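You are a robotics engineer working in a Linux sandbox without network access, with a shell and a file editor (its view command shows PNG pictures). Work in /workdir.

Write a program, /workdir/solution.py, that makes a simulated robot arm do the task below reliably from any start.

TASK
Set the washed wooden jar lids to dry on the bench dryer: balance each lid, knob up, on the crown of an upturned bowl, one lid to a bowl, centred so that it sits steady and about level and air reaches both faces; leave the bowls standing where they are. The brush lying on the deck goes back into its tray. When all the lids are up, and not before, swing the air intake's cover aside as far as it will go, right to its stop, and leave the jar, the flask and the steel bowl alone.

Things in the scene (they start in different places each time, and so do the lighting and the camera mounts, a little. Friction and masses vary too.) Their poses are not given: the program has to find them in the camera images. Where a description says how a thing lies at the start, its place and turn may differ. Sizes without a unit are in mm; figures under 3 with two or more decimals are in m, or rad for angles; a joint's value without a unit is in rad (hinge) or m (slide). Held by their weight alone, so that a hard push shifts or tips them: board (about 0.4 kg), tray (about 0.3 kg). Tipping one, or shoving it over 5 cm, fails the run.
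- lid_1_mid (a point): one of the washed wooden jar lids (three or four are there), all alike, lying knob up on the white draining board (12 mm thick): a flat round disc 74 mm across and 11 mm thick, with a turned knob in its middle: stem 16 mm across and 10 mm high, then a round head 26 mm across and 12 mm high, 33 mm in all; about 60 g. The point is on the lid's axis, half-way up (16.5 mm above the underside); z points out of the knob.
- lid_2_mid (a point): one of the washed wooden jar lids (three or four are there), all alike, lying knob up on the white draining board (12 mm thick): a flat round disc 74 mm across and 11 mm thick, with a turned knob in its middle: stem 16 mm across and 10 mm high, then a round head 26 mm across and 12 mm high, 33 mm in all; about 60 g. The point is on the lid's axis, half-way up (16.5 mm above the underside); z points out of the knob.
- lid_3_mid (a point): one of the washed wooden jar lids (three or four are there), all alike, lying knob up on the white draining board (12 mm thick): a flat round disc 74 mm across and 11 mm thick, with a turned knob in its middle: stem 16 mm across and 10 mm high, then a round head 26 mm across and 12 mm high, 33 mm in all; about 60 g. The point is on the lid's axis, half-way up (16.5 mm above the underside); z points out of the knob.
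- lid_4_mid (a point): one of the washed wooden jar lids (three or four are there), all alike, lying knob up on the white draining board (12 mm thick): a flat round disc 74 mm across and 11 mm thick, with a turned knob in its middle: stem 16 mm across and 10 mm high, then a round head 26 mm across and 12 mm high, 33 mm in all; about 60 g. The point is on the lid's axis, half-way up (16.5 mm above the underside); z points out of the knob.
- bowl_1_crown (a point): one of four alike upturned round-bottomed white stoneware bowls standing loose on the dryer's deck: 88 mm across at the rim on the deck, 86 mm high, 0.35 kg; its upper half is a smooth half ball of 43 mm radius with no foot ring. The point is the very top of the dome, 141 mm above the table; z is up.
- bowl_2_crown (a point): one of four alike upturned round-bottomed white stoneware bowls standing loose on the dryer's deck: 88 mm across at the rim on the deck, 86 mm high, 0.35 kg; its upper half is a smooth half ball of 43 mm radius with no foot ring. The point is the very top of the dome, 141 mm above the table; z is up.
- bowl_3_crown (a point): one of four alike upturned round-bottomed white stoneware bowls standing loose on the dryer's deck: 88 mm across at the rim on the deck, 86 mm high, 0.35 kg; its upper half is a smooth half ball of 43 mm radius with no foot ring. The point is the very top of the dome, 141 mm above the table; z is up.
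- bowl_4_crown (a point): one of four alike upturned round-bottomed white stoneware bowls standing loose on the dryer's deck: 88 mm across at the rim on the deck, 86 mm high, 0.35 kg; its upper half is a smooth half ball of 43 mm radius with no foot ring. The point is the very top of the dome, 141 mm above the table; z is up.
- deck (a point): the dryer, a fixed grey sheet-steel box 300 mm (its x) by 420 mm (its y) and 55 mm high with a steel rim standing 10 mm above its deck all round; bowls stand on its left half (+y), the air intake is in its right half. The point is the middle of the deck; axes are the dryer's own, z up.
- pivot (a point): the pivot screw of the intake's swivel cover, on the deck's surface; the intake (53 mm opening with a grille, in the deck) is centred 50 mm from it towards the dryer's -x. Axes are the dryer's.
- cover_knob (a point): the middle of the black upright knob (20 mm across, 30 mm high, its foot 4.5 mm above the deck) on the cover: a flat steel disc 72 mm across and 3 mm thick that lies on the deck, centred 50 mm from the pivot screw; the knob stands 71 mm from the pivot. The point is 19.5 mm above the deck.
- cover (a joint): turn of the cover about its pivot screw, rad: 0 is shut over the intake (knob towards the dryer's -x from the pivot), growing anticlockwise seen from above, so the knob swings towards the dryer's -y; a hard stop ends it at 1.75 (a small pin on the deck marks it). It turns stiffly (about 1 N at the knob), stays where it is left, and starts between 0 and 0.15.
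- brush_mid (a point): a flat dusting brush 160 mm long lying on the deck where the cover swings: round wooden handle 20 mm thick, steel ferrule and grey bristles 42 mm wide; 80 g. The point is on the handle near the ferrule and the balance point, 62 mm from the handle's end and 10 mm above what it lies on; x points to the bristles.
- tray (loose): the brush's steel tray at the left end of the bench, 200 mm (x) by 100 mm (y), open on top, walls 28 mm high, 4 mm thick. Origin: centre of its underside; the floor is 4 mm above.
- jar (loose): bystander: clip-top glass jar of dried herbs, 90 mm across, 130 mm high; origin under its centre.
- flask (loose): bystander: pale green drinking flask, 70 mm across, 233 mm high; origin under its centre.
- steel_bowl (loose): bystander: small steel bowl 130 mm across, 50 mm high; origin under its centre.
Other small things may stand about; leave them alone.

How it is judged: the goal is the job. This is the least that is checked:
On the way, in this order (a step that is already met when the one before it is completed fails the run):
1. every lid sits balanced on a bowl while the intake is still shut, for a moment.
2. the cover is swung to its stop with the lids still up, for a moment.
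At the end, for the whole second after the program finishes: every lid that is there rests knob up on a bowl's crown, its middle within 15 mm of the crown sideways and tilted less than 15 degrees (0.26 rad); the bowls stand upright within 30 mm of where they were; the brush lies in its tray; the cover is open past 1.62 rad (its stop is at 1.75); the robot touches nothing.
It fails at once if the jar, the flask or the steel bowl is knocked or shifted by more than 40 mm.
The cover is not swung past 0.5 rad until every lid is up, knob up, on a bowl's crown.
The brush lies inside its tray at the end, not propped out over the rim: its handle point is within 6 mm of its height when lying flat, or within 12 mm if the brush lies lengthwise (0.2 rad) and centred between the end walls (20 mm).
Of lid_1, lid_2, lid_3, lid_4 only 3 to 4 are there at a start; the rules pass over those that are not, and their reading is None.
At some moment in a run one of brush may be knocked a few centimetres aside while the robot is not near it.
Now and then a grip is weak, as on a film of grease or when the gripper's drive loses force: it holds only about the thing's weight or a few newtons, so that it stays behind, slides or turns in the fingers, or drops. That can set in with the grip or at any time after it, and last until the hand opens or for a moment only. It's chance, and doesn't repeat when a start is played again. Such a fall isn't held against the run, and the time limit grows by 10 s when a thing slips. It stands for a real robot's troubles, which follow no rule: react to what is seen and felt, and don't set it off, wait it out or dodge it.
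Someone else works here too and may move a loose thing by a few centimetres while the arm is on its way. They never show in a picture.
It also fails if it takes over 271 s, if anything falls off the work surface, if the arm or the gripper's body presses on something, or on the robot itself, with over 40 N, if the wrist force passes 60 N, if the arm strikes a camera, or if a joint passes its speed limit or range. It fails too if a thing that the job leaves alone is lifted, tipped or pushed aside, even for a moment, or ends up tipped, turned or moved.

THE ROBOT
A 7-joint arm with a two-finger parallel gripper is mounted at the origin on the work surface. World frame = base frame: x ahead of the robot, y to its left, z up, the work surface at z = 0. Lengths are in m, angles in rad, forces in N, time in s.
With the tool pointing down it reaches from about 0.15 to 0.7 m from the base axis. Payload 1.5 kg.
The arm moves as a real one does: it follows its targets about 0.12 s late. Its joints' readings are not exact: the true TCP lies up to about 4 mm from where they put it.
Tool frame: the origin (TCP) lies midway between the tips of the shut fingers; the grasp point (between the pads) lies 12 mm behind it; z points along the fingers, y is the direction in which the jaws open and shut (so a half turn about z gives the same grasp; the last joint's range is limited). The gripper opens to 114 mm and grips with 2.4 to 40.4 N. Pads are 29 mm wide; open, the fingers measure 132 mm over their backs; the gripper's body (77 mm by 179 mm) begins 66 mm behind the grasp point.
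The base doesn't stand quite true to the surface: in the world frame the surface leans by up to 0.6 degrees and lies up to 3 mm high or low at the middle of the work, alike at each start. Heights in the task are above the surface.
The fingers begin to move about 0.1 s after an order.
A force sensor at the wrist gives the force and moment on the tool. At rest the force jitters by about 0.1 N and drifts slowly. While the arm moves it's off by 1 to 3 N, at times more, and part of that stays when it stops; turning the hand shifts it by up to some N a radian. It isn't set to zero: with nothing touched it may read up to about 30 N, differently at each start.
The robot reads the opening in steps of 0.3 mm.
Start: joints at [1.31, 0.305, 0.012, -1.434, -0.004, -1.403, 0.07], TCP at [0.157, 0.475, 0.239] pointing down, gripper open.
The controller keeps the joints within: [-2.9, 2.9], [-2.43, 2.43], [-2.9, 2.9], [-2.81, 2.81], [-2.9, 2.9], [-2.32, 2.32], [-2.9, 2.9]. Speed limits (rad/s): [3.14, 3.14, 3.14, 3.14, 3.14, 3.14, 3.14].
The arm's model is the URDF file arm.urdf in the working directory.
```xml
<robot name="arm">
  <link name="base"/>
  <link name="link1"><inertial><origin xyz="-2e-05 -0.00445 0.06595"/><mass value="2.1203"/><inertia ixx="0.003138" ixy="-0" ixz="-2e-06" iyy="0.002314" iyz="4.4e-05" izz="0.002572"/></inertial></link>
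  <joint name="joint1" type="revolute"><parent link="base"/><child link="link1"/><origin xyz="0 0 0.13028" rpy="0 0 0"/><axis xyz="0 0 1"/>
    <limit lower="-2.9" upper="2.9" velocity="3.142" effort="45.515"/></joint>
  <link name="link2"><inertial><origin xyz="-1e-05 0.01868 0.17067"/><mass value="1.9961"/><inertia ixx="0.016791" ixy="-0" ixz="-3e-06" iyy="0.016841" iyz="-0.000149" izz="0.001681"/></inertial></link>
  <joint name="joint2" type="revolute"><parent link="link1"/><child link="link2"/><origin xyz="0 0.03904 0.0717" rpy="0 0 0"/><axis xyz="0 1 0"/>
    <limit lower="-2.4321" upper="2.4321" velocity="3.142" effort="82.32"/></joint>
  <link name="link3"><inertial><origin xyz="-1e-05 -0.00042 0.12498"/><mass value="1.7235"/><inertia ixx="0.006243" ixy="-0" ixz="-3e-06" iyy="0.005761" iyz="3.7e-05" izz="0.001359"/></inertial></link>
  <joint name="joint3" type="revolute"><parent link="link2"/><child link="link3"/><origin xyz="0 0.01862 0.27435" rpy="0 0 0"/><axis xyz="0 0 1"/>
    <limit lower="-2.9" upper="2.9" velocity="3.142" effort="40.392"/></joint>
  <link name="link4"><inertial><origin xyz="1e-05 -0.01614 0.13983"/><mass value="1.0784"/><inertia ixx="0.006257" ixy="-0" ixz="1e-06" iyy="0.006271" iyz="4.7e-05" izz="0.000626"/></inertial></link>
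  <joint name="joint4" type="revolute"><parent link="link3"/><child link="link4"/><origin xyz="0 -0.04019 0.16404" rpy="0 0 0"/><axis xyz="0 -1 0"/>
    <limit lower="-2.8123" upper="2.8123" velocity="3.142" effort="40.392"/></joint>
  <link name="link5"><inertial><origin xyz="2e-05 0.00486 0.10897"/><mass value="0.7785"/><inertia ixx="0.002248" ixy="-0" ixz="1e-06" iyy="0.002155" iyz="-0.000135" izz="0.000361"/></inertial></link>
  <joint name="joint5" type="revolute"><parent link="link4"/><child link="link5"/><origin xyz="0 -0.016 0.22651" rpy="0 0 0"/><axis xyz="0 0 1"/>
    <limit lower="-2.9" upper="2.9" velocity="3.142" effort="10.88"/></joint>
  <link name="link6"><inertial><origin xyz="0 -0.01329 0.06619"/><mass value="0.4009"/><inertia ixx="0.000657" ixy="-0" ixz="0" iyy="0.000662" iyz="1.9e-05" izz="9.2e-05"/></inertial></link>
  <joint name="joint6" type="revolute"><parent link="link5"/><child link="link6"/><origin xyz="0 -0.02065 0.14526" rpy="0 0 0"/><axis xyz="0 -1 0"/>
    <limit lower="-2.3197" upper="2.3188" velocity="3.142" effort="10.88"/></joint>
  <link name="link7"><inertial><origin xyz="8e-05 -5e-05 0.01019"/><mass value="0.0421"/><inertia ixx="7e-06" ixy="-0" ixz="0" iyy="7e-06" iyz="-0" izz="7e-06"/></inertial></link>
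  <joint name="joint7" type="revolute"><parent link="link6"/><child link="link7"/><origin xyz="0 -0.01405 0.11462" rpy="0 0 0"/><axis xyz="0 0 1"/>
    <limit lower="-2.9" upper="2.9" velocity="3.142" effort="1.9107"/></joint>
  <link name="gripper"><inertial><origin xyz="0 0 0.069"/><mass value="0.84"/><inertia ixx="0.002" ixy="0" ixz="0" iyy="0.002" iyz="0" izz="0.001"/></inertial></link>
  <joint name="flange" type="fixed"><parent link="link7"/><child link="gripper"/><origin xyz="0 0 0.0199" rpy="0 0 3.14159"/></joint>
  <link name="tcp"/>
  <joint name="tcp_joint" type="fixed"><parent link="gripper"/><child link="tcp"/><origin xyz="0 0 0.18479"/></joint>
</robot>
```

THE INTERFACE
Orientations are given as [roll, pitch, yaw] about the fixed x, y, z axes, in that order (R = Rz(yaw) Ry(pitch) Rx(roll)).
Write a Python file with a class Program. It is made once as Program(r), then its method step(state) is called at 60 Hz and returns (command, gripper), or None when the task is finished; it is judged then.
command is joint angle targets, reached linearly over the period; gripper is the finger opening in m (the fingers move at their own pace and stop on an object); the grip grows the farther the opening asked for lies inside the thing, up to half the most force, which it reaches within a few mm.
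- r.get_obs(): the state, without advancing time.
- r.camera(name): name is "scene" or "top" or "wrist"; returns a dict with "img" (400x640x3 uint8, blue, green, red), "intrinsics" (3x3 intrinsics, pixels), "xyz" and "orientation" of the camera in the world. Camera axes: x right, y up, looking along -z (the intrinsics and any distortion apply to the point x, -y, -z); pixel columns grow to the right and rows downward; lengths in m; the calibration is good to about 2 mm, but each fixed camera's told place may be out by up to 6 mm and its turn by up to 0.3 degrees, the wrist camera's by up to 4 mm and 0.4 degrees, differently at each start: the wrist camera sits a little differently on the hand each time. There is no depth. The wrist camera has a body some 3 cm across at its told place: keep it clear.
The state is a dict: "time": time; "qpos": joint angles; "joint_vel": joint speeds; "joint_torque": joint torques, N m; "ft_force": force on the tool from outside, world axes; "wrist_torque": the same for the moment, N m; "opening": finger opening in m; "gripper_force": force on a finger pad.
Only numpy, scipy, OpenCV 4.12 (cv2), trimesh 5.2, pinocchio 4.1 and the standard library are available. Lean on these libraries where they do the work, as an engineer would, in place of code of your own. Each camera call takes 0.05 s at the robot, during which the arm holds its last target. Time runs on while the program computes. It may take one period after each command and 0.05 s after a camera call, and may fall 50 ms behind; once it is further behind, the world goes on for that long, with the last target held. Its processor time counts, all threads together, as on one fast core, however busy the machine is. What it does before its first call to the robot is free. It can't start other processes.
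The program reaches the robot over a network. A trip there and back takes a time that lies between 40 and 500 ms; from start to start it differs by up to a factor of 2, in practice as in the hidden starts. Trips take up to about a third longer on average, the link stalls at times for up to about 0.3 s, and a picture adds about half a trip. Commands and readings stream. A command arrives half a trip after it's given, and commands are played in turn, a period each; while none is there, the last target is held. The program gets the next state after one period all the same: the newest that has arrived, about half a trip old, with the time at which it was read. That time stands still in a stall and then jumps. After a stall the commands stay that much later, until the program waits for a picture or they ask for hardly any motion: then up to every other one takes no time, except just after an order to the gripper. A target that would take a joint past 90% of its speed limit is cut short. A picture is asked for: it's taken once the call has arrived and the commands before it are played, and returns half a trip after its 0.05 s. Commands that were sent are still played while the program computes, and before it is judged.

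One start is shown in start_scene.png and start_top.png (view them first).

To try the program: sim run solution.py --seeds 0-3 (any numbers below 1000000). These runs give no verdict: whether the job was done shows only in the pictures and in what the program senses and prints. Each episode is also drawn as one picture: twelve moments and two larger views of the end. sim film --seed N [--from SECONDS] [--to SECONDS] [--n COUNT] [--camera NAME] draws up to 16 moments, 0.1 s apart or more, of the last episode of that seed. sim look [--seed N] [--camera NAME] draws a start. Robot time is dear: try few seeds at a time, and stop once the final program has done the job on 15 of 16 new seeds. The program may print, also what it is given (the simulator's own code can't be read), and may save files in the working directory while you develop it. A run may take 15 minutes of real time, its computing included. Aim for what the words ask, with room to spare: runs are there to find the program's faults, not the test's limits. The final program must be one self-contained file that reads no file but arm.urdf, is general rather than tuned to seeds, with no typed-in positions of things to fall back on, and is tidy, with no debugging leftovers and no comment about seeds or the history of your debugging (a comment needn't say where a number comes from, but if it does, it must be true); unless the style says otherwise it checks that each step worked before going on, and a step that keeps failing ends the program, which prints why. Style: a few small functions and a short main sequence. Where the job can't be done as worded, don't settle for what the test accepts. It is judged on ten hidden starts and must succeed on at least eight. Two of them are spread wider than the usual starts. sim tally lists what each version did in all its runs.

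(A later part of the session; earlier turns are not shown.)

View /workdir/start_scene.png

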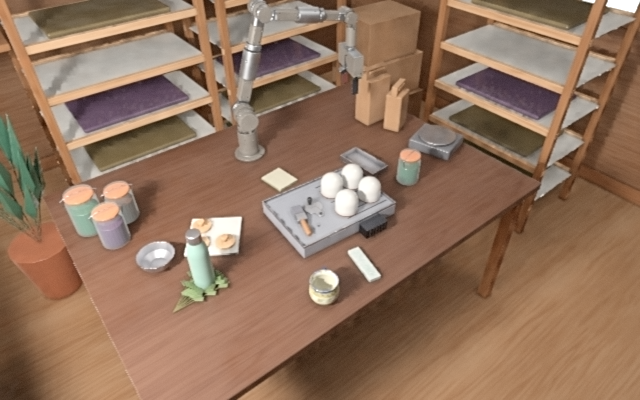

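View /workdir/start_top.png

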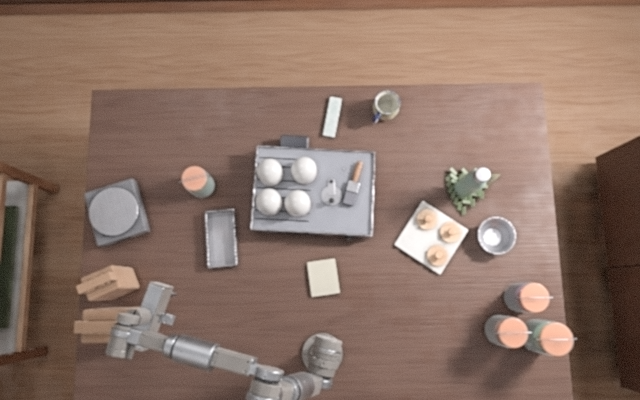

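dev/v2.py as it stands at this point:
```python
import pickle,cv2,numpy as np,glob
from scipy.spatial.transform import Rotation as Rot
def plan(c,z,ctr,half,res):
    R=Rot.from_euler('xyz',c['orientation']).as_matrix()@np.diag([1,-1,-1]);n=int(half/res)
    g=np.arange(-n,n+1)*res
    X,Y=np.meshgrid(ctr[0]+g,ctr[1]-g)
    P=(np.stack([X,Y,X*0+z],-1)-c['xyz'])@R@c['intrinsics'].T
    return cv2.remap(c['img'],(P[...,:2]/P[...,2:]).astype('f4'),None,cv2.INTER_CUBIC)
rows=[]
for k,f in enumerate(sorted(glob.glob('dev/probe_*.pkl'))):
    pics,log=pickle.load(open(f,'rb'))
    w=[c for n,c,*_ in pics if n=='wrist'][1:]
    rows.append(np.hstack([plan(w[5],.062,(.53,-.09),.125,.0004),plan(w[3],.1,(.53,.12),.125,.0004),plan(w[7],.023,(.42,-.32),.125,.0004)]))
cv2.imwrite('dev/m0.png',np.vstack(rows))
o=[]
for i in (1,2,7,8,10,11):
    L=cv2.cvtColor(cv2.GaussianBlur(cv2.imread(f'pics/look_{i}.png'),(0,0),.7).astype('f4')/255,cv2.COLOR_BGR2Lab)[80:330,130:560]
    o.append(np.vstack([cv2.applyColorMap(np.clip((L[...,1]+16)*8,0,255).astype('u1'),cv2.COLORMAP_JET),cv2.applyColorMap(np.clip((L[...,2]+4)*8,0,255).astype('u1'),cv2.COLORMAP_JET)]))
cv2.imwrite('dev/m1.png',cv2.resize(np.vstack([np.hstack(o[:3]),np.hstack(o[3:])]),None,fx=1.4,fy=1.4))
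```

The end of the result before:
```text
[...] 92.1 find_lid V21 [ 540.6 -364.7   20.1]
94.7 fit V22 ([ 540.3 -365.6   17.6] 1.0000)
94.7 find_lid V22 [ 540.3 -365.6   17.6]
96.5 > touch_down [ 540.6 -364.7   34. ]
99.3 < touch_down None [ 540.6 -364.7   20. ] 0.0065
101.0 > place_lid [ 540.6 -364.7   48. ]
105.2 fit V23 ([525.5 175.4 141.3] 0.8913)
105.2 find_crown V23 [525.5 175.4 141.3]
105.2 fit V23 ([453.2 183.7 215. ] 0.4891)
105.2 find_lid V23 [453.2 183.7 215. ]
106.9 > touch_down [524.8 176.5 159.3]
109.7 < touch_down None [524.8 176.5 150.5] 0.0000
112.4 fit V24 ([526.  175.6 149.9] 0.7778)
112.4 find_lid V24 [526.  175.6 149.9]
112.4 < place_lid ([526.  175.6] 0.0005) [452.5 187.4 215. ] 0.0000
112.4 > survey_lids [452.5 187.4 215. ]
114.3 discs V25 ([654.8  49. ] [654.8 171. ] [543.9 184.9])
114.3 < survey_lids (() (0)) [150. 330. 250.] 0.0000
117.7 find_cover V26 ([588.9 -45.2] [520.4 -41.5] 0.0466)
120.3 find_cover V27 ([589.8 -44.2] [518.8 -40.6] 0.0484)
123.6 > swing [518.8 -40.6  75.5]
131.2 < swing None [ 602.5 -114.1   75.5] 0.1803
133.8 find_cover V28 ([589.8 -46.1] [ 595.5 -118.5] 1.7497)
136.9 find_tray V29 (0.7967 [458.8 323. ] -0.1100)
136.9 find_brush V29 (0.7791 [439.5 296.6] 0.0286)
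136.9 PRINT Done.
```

```bash
cd /workdir; cat > dev/show.py <<'E'
import sys,pickle,cv2,numpy as np
L=pickle.load(open(f'dev/{sys.argv[1]}.pkl','rb'))
im=[cv2.putText(L['shots'][int(i)][1]['img'].copy(),'V'+i,(5,390),0,.8,(0,255,255),2) for i in sys.argv[2:]]
while len(im)%3: im.append(im[0]*0)
cv2.imwrite('dev/m0.png',np.vstack([np.hstack(im[i:i+3]) for i in range(0,len(im),3)]))
E
cat > dev/lg.py <<'E'
import sys,pickle,numpy as np
np.set_printoptions(suppress=True,linewidth=200)
L=np.array(pickle.load(open(f'dev/{sys.argv[1]}.pkl','rb'))['log'])
for r in L[(L[:,0]>float(sys.argv[2]))&(L[:,0]<float(sys.argv[3]))][::int(sys.argv[4])]: print('%.2f'%r[0],(r[1:4]*1e3).round(1),round(r[4],3),(r[5:8]*1e3).round(1),r[8:11].round(1),round(r[11]*1e3,1),round(r[12],1))
E
python3 dev/show.py r71183 6 7 8 14 15 23 24 27 28; python3 dev/lg.py r71183 62.9 64.8 4; echo;python3 dev/lg.py r71183 53.2 55 5; echo; python3 dev/lg.py r71183 123.6 132 10
```

View /workdir/dev/m0.png

View /workdir/pics/film_3_0.png

```text
62.91 [631.6 164.9 152.7] 0.0 [631.6 164.7 153.9] [  5.3   5.8 -12.8] 25.5 16.9
62.98 [631.6 164.9 152.3] 0.0 [631.6 164.9 153.6] [  5.3   5.8 -12.8] 25.5 16.9
63.05 [631.6 164.9 152. ] 0.0 [631.6 164.9 153.2] [  5.1   5.9 -12.3] 25.5 16.9
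63.12 [631.6 164.9 151.7] 0.0 [631.6 164.9 152.9] [  5.5   5.6 -12.4] 25.5 16.9
63.17 [631.6 164.9 151.3] 0.0 [631.6 164.9 152.6] [  5.4   6.1 -12.5] 25.5 16.9
63.25 [631.6 164.9 151. ] 0.0 [631.6 164.9 152.2] [  5.5   5.8 -12.9] 25.5 16.9
63.31 [631.6 164.9 150.7] 0.0 [631.6 164.9 151.9] [  5.5   5.7 -13. ] 25.5 16.9
63.38 [631.6 164.9 150.3] 0.0 [631.6 164.9 151.6] [  5.6   5.9 -12.6] 25.5 16.9
63.45 [631.6 164.9 150. ] 0.0 [631.6 164.9 151.2] [  5.4   6.  -12.4] 25.5 16.9
63.52 [631.6 164.9 149.7] 0.0 [631.6 164.9 151.1] [  5.2   5.8 -11.4] 25.5 16.8
63.58 [631.6 164.9 149.3] 0.0 [631.7 164.9 151.1] [  5.4   5.9 -11.2] 25.5 17.1
63.65 [631.6 164.9 149. ] 0.0 [631.7 164.9 151. ] [  5.5   5.7 -10.2] 25.5 17.1
63.72 [631.6 164.9 148.7] 0.0 [631.7 164.9 151. ] [ 5.2  5.6 -9.1] 25.5 17.1
63.78 [631.6 164.9 150.9] 0.0 [631.7 164.9 151. ] [ 5.2  5.9 -8.1] 25.5 17.1
63.85 [631.6 164.9 151. ] 0.0 [631.7 164.9 150.9] [ 5.3  6.3 -6.8] 25.5 17.1
63.92 [631.6 164.9 151. ] 0.0 [631.7 164.9 150.9] [ 5.2  6.2 -6.1] 25.5 17.0
63.98 [631.6 164.9 151. ] 0.0 [631.7 164.9 150.9] [ 5.2  6.2 -5.8] 25.5 16.9
64.05 [631.6 164.9 151. ] 0.0 [631.7 164.9 150.9] [ 5.6  6.  -5.9] 25.5 16.9
64.12 [631.6 164.9 151. ] 0.0 [631.7 164.9 150.9] [ 5.4  6.2 -5.9] 25.5 16.9
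64.17 [631.6 164.9 151. ] 0.0 [631.7 164.9 150.9] [ 5.3  6.1 -6. ] 25.5 16.9
64.25 [631.6 164.9 151. ] 0.0 [631.7 164.9 150.9] [ 5.3  6.1 -6. ] 25.5 16.9
64.31 [631.6 164.9 151. ] 0.0 [631.7 164.9 150.9] [ 5.2  6.  -5.9] 25.5 16.9
64.38 [631.6 164.9 151. ] 0.0 [631.7 164.2 150.9] [ 5.2  5.3 -6.1] 30.0 2.8
64.45 [631.6 164.9 151. ] 0.0 [631.8 163.6 150.9] [ 5.4  5.2 -6.4] 36.8 2.8
64.51 [631.6 164.9 151. ] 0.0 [631.8 163.1 150.9] [ 5.3  5.5 -6.1] 43.1 2.8
64.58 [631.6 164.9 151. ] 0.0 [631.8 162.2 150.9] [ 5.5  5.7 -6.4] 48.4 2.8
64.64 [631.6 164.9 151. ] 0.0 [631.8 161.6 150.9] [ 5.3  5.9 -6.2] 49.6 2.9
64.70 [631.6 164.9 151. ] 0.0 [631.8 161.5 150.9] [ 5.7  5.2 -6.7] 49.9 2.8
64.78 [631.6 164.9 151. ] 0.0 [631.8 161.5 150.9] [ 5.2  5.8 -6.5] 49.9 2.8

53.21 [ 511.9 -281.1   21.1] -0.002 [ 512.  -281.    22.9] [  5.8   5.6 -11.8] 48.1 0.0
53.29 [ 511.9 -281.1   20.4] -0.002 [ 511.9 -281.    22.2] [  5.7   5.6 -12.3] 48.1 0.0
53.38 [ 511.9 -281.1   19.7] -0.002 [ 512.  -281.    21.6] [  5.4   5.8 -12.4] 48.1 0.0
53.46 [ 511.9 -281.1   19.1] -0.002 [ 512.  -281.    20.9] [  5.5   5.8 -11.7] 48.1 0.0
53.54 [ 511.9 -281.1   18.4] -0.002 [ 511.9 -281.    20.3] [ 5.5  5.6 -9.3] 48.1 2.0
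53.62 [ 511.9 -281.1   17.7] -0.002 [ 512.  -281.    20.3] [ 5.4  5.7 -9.5] 48.1 1.3
53.71 [ 511.9 -281.1   17.9] -0.002 [ 512.  -281.    20.2] [ 5.3  5.7 -7.5] 48.1 2.4
53.78 [ 511.9 -281.1   20.3] -0.002 [ 511.9 -281.    20.2] [ 5.3  5.8 -5.3] 48.1 3.5
53.88 [ 511.9 -281.1   23.2] -0.002 [ 512.  -281.    20.2] [ 4.7  6.2 -4. ] 48.1 4.1
53.96 [ 511.9 -281.1   23.2] -0.002 [ 511.9 -281.    20.2] [ 5.2  5.7 -4.6] 48.1 3.8
54.04 [ 511.9 -281.1   23.2] -0.002 [ 511.9 -281.    20.2] [ 5.6  5.6 -4.7] 48.1 3.7
54.12 [ 511.9 -281.1   23.2] -0.002 [ 511.9 -280.6   20.2] [ 6.   6.9 -4.8] 46.6 3.6
54.20 [ 511.9 -281.1   23.2] -0.002 [ 511.7 -280.7   20.2] [ 6.   6.2 -4.6] 40.1 3.7
54.29 [ 511.9 -281.1   23.2] -0.002 [ 511.4 -280.9   20.2] [ 5.7  5.7 -4.9] 30.3 3.6
54.38 [ 511.9 -281.1   23.2] -0.002 [ 511.1 -281.4   20.2] [ 5.7  6.2 -5.4] 25.5 18.8
54.46 [ 511.9 -281.1   23.2] -0.002 [ 511.1 -281.4   20.2] [ 5.3  5.4 -5.6] 25.5 17.0
54.54 [ 511.9 -281.1   23.2] -0.002 [ 511.1 -281.4   20.2] [ 5.4  5.6 -5.1] 25.5 16.9
54.62 [ 511.9 -281.1   23.2] -0.002 [ 511.1 -281.4   20.2] [ 5.2  5.5 -5.1] 25.5 16.9
54.71 [ 511.9 -281.1   23.2] -0.002 [ 511.1 -281.4   20.2] [ 5.2  5.9 -5.3] 25.5 16.9
54.79 [ 511.9 -281.1   24.8] -0.002 [ 511.1 -281.4   20.2] [ 5.4  5.5 -5.3] 25.5 16.9
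54.88 [ 511.9 -281.1   30.3] -0.002 [ 511.1 -281.4   20.2] [ 5.5  5.8 -5.1] 25.5 16.9
54.95 [ 511.9 -281.1   38.1] -0.002 [ 511.1 -281.4   20.2] [ 5.7  5.1 -7.4] 25.5 16.3

123.62 [518.8 -40.6  75.5] -1.622 [518.9 -40.6  75.6] [  3.5   3.3 -12.1] 40.1 0.0
123.78 [518.8 -40.6  75.5] -1.622 [518.9 -40.6  75.5] [  3.3   3.2 -12.2] 40.1 0.0
123.94 [518.8 -40.6  75.5] -1.622 [518.9 -40.6  75.5] [  3.6   3.5 -12.1] 27.6 0.0
124.12 [518.8 -40.6  75.5] -1.622 [519.5 -40.7  75.5] [  3.4   3.5 -12.4] 19.3 20.2
124.28 [518.8 -40.6  75.5] -1.622 [519.5 -40.7  75.5] [  3.1   3.3 -12.3] 19.3 20.2
124.44 [518.8 -41.5  75.5] -1.609 [519.5 -40.7  75.5] [  3.3   3.4 -12.3] 19.3 20.2
124.62 [518.8 -43.2  75.5] -1.585 [519.5 -40.7  75.5] [  3.9   3.9 -11.9] 19.3 20.2
124.78 [518.8 -45.6  75.5] -1.551 [519.4 -42.1  75.5] [  4.5   3.5 -13.1] 19.3 20.2
124.95 [518.9 -49.   75.5] -1.504 [519.3 -44.5  75.4] [  5.9   3.6 -11.6] 19.3 20.2
125.11 [519.4 -53.6  75.5] -1.439 [519.2 -47.3  75.4] [  6.7   3.7 -10.4] 19.3 20.2
125.28 [520.4 -59.4  75.5] -1.356 [519.5 -51.5  75.4] [  6.3   3.8 -10.6] 19.3 20.2
125.45 [521.9 -65.1  75.5] -1.273 [520.1 -56.8  75.4] [  6.4   4.2 -10.1] 19.3 20.2
125.61 [523.9 -70.7  75.5] -1.19 [521.2 -62.2  75.4] [  6.5   4.6 -10.3] 19.3 20.2
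125.78 [526.3 -76.   75.5] -1.106 [522.9 -68.1  75.3] [  6.5   4.3 -10.1] 19.3 20.2
125.95 [529.2 -81.2  75.5] -1.023 [524.9 -73.5  75.3] [  6.    4.5 -10.5] 19.3 20.2
126.12 [532.5 -86.1  75.5] -0.94 [527.5 -78.8  75.3] [ 6.3  3.9 -9.8] 19.3 20.2
126.28 [536.2 -90.8  75.5] -0.856 [530.4 -83.8  75.3] [ 6.7  4.5 -9.7] 19.3 20.2
126.44 [540.2 -95.1  75.5] -0.773 [533.6 -88.4  75.3] [ 5.7  4.7 -9.9] 19.3 20.2
126.61 [544.6 -99.   75.5] -0.69 [537.4 -92.9  75.3] [ 6.1  4.9 -9.5] 19.3 20.2
126.78 [ 549.3 -102.6   75.5] -0.606 [541.7 -97.3  75.3] [  6.4   4.3 -10. ] 19.3 20.2
126.94 [ 554.3 -105.7   75.5] -0.523 [ 545.9 -101.    75.3] [ 6.1  4.5 -9.3] 19.3 20.2
127.12 [ 559.6 -108.5   75.5] -0.44 [ 550.9 -104.6   75.3] [ 6.2  4.6 -9.3] 19.3 20.2
127.28 [ 565.  -110.8   75.5] -0.356 [ 556.  -107.7   75.3] [ 6.5  4.9 -9.5] 19.3 20.2
127.44 [ 570.6 -112.6   75.5] -0.274 [ 561.  -110.2   75.3] [ 5.6  4.6 -9. ] 19.3 20.2
127.62 [ 575.2 -113.7   75.5] -0.206 [ 566.7 -112.5   75.3] [ 6.   5.3 -9. ] 19.3 20.2
127.78 [ 578.9 -114.4   75.5] -0.154 [ 571.8 -114.    75.4] [ 6.2  5.2 -9.1] 19.3 20.2
127.95 [ 581.8 -114.8   75.5] -0.113 [ 575.8 -115.    75.4] [ 6.3  5.5 -9.4] 19.3 20.2
128.12 [ 584.  -115.    75.5] -0.081 [ 579.3 -115.6   75.4] [ 5.9  6.  -8.8] 19.3 20.2
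128.28 [ 585.8 -115.1   75.5] -0.056 [ 582.  -116.    75.4] [ 5.4  5.6 -8.7] 19.3 20.2
128.44 [ 587.1 -115.2   75.5] -0.037 [ 583.9 -116.2   75.4] [ 5.5  5.7 -9. ] 19.3 20.2
128.62 [ 588.2 -115.2   75.5] -0.022 [ 585.5 -116.3   75.4] [ 5.7  5.9 -8.9] 19.3 20.2
128.78 [ 589.1 -115.2   75.5] -0.009 [ 586.6 -116.3   75.4] [ 5.5  5.4 -9.2] 19.3 20.2
128.95 [ 590.1 -115.2   75.5] 0.004 [ 587.8 -116.4   75.4] [ 5.1  5.7 -9.1] 19.3 20.2
129.12 [ 591.  -115.2   75.5] 0.018 [ 588.9 -116.4   75.4] [ 4.9  5.3 -9. ] 19.3 20.2
129.28 [ 592.  -115.2   75.5] 0.031 [ 590.  -116.4   75.4] [ 5.3  4.9 -8.9] 19.3 20.2
129.44 [ 592.9 -115.2   75.5] 0.044 [ 591.1 -116.4   75.4] [ 4.6  4.8 -9.3] 19.3 20.2
129.62 [ 593.9 -115.1   75.5] 0.058 [ 592.1 -116.4   75.5] [ 4.7  4.9 -9.4] 19.3 20.2
129.78 [ 594.8 -115.1   75.5] 0.071 [ 593.  -116.4   75.5] [ 4.3  4.6 -9.6] 19.3 20.2
129.94 [ 595.8 -115.    75.5] 0.084 [ 593.9 -116.3   75.5] [ 4.3  4.4 -9.9] 19.3 20.2
130.12 [ 596.7 -114.9   75.5] 0.098 [ 594.9 -116.3   75.5] [ 3.6  4.3 -9.8] 19.3 20.2
130.28 [ 597.7 -114.8   75.5] 0.111 [ 595.8 -116.2   75.5] [ 3.9  4.  -9.8] 19.3 20.2
130.45 [ 598.6 -114.7   75.5] 0.124 [ 596.8 -116.1   75.5] [ 3.6  4.1 -9.8] 19.3 20.2
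130.62 [ 599.5 -114.6   75.5] 0.138 [ 597.5 -116.1   75.5] [ 3.3  4.2 -9.9] 19.3 20.2
130.78 [ 600.5 -114.4   75.5] 0.151 [ 597.5 -116.1   75.5] [ 1.8  4.2 -9.2] 19.3 20.2
130.95 [ 601.4 -114.3   75.5] 0.164 [ 597.5 -116.    75.4] [-0.2  4.5 -7.6] 19.3 20.2
131.12 [ 602.3 -114.1   75.5] 0.178 [ 597.6 -116.    75.4] [-1.4  4.7 -7.1] 19.3 20.2
131.28 [ 602.5 -114.1   75.5] 0.18 [ 597.7 -116.    75.4] [-2.1  4.4 -6.5] 19.3 20.2
131.45 [ 602.5 -114.1   75.5] 0.18 [ 606.7 -111.8   74.9] [  5.7   3.9 -10.8] 24.9 0.1
131.60 [ 602.5 -114.1   75.5] 0.18 [ 605.3 -105.6   74.7] [  5.1   6.6 -12.6] 38.3 0.0
131.78 [ 602.5 -114.1   75.5] 0.18 [ 604.8 -107.5   74.9] [  5.5   6.6 -12.3] 40.1 0.0
131.94 [ 602.5 -114.1   82.3] 0.18 [ 604.  -110.5   75. ] [  5.6   6.  -12.5] 40.1 0.0
```

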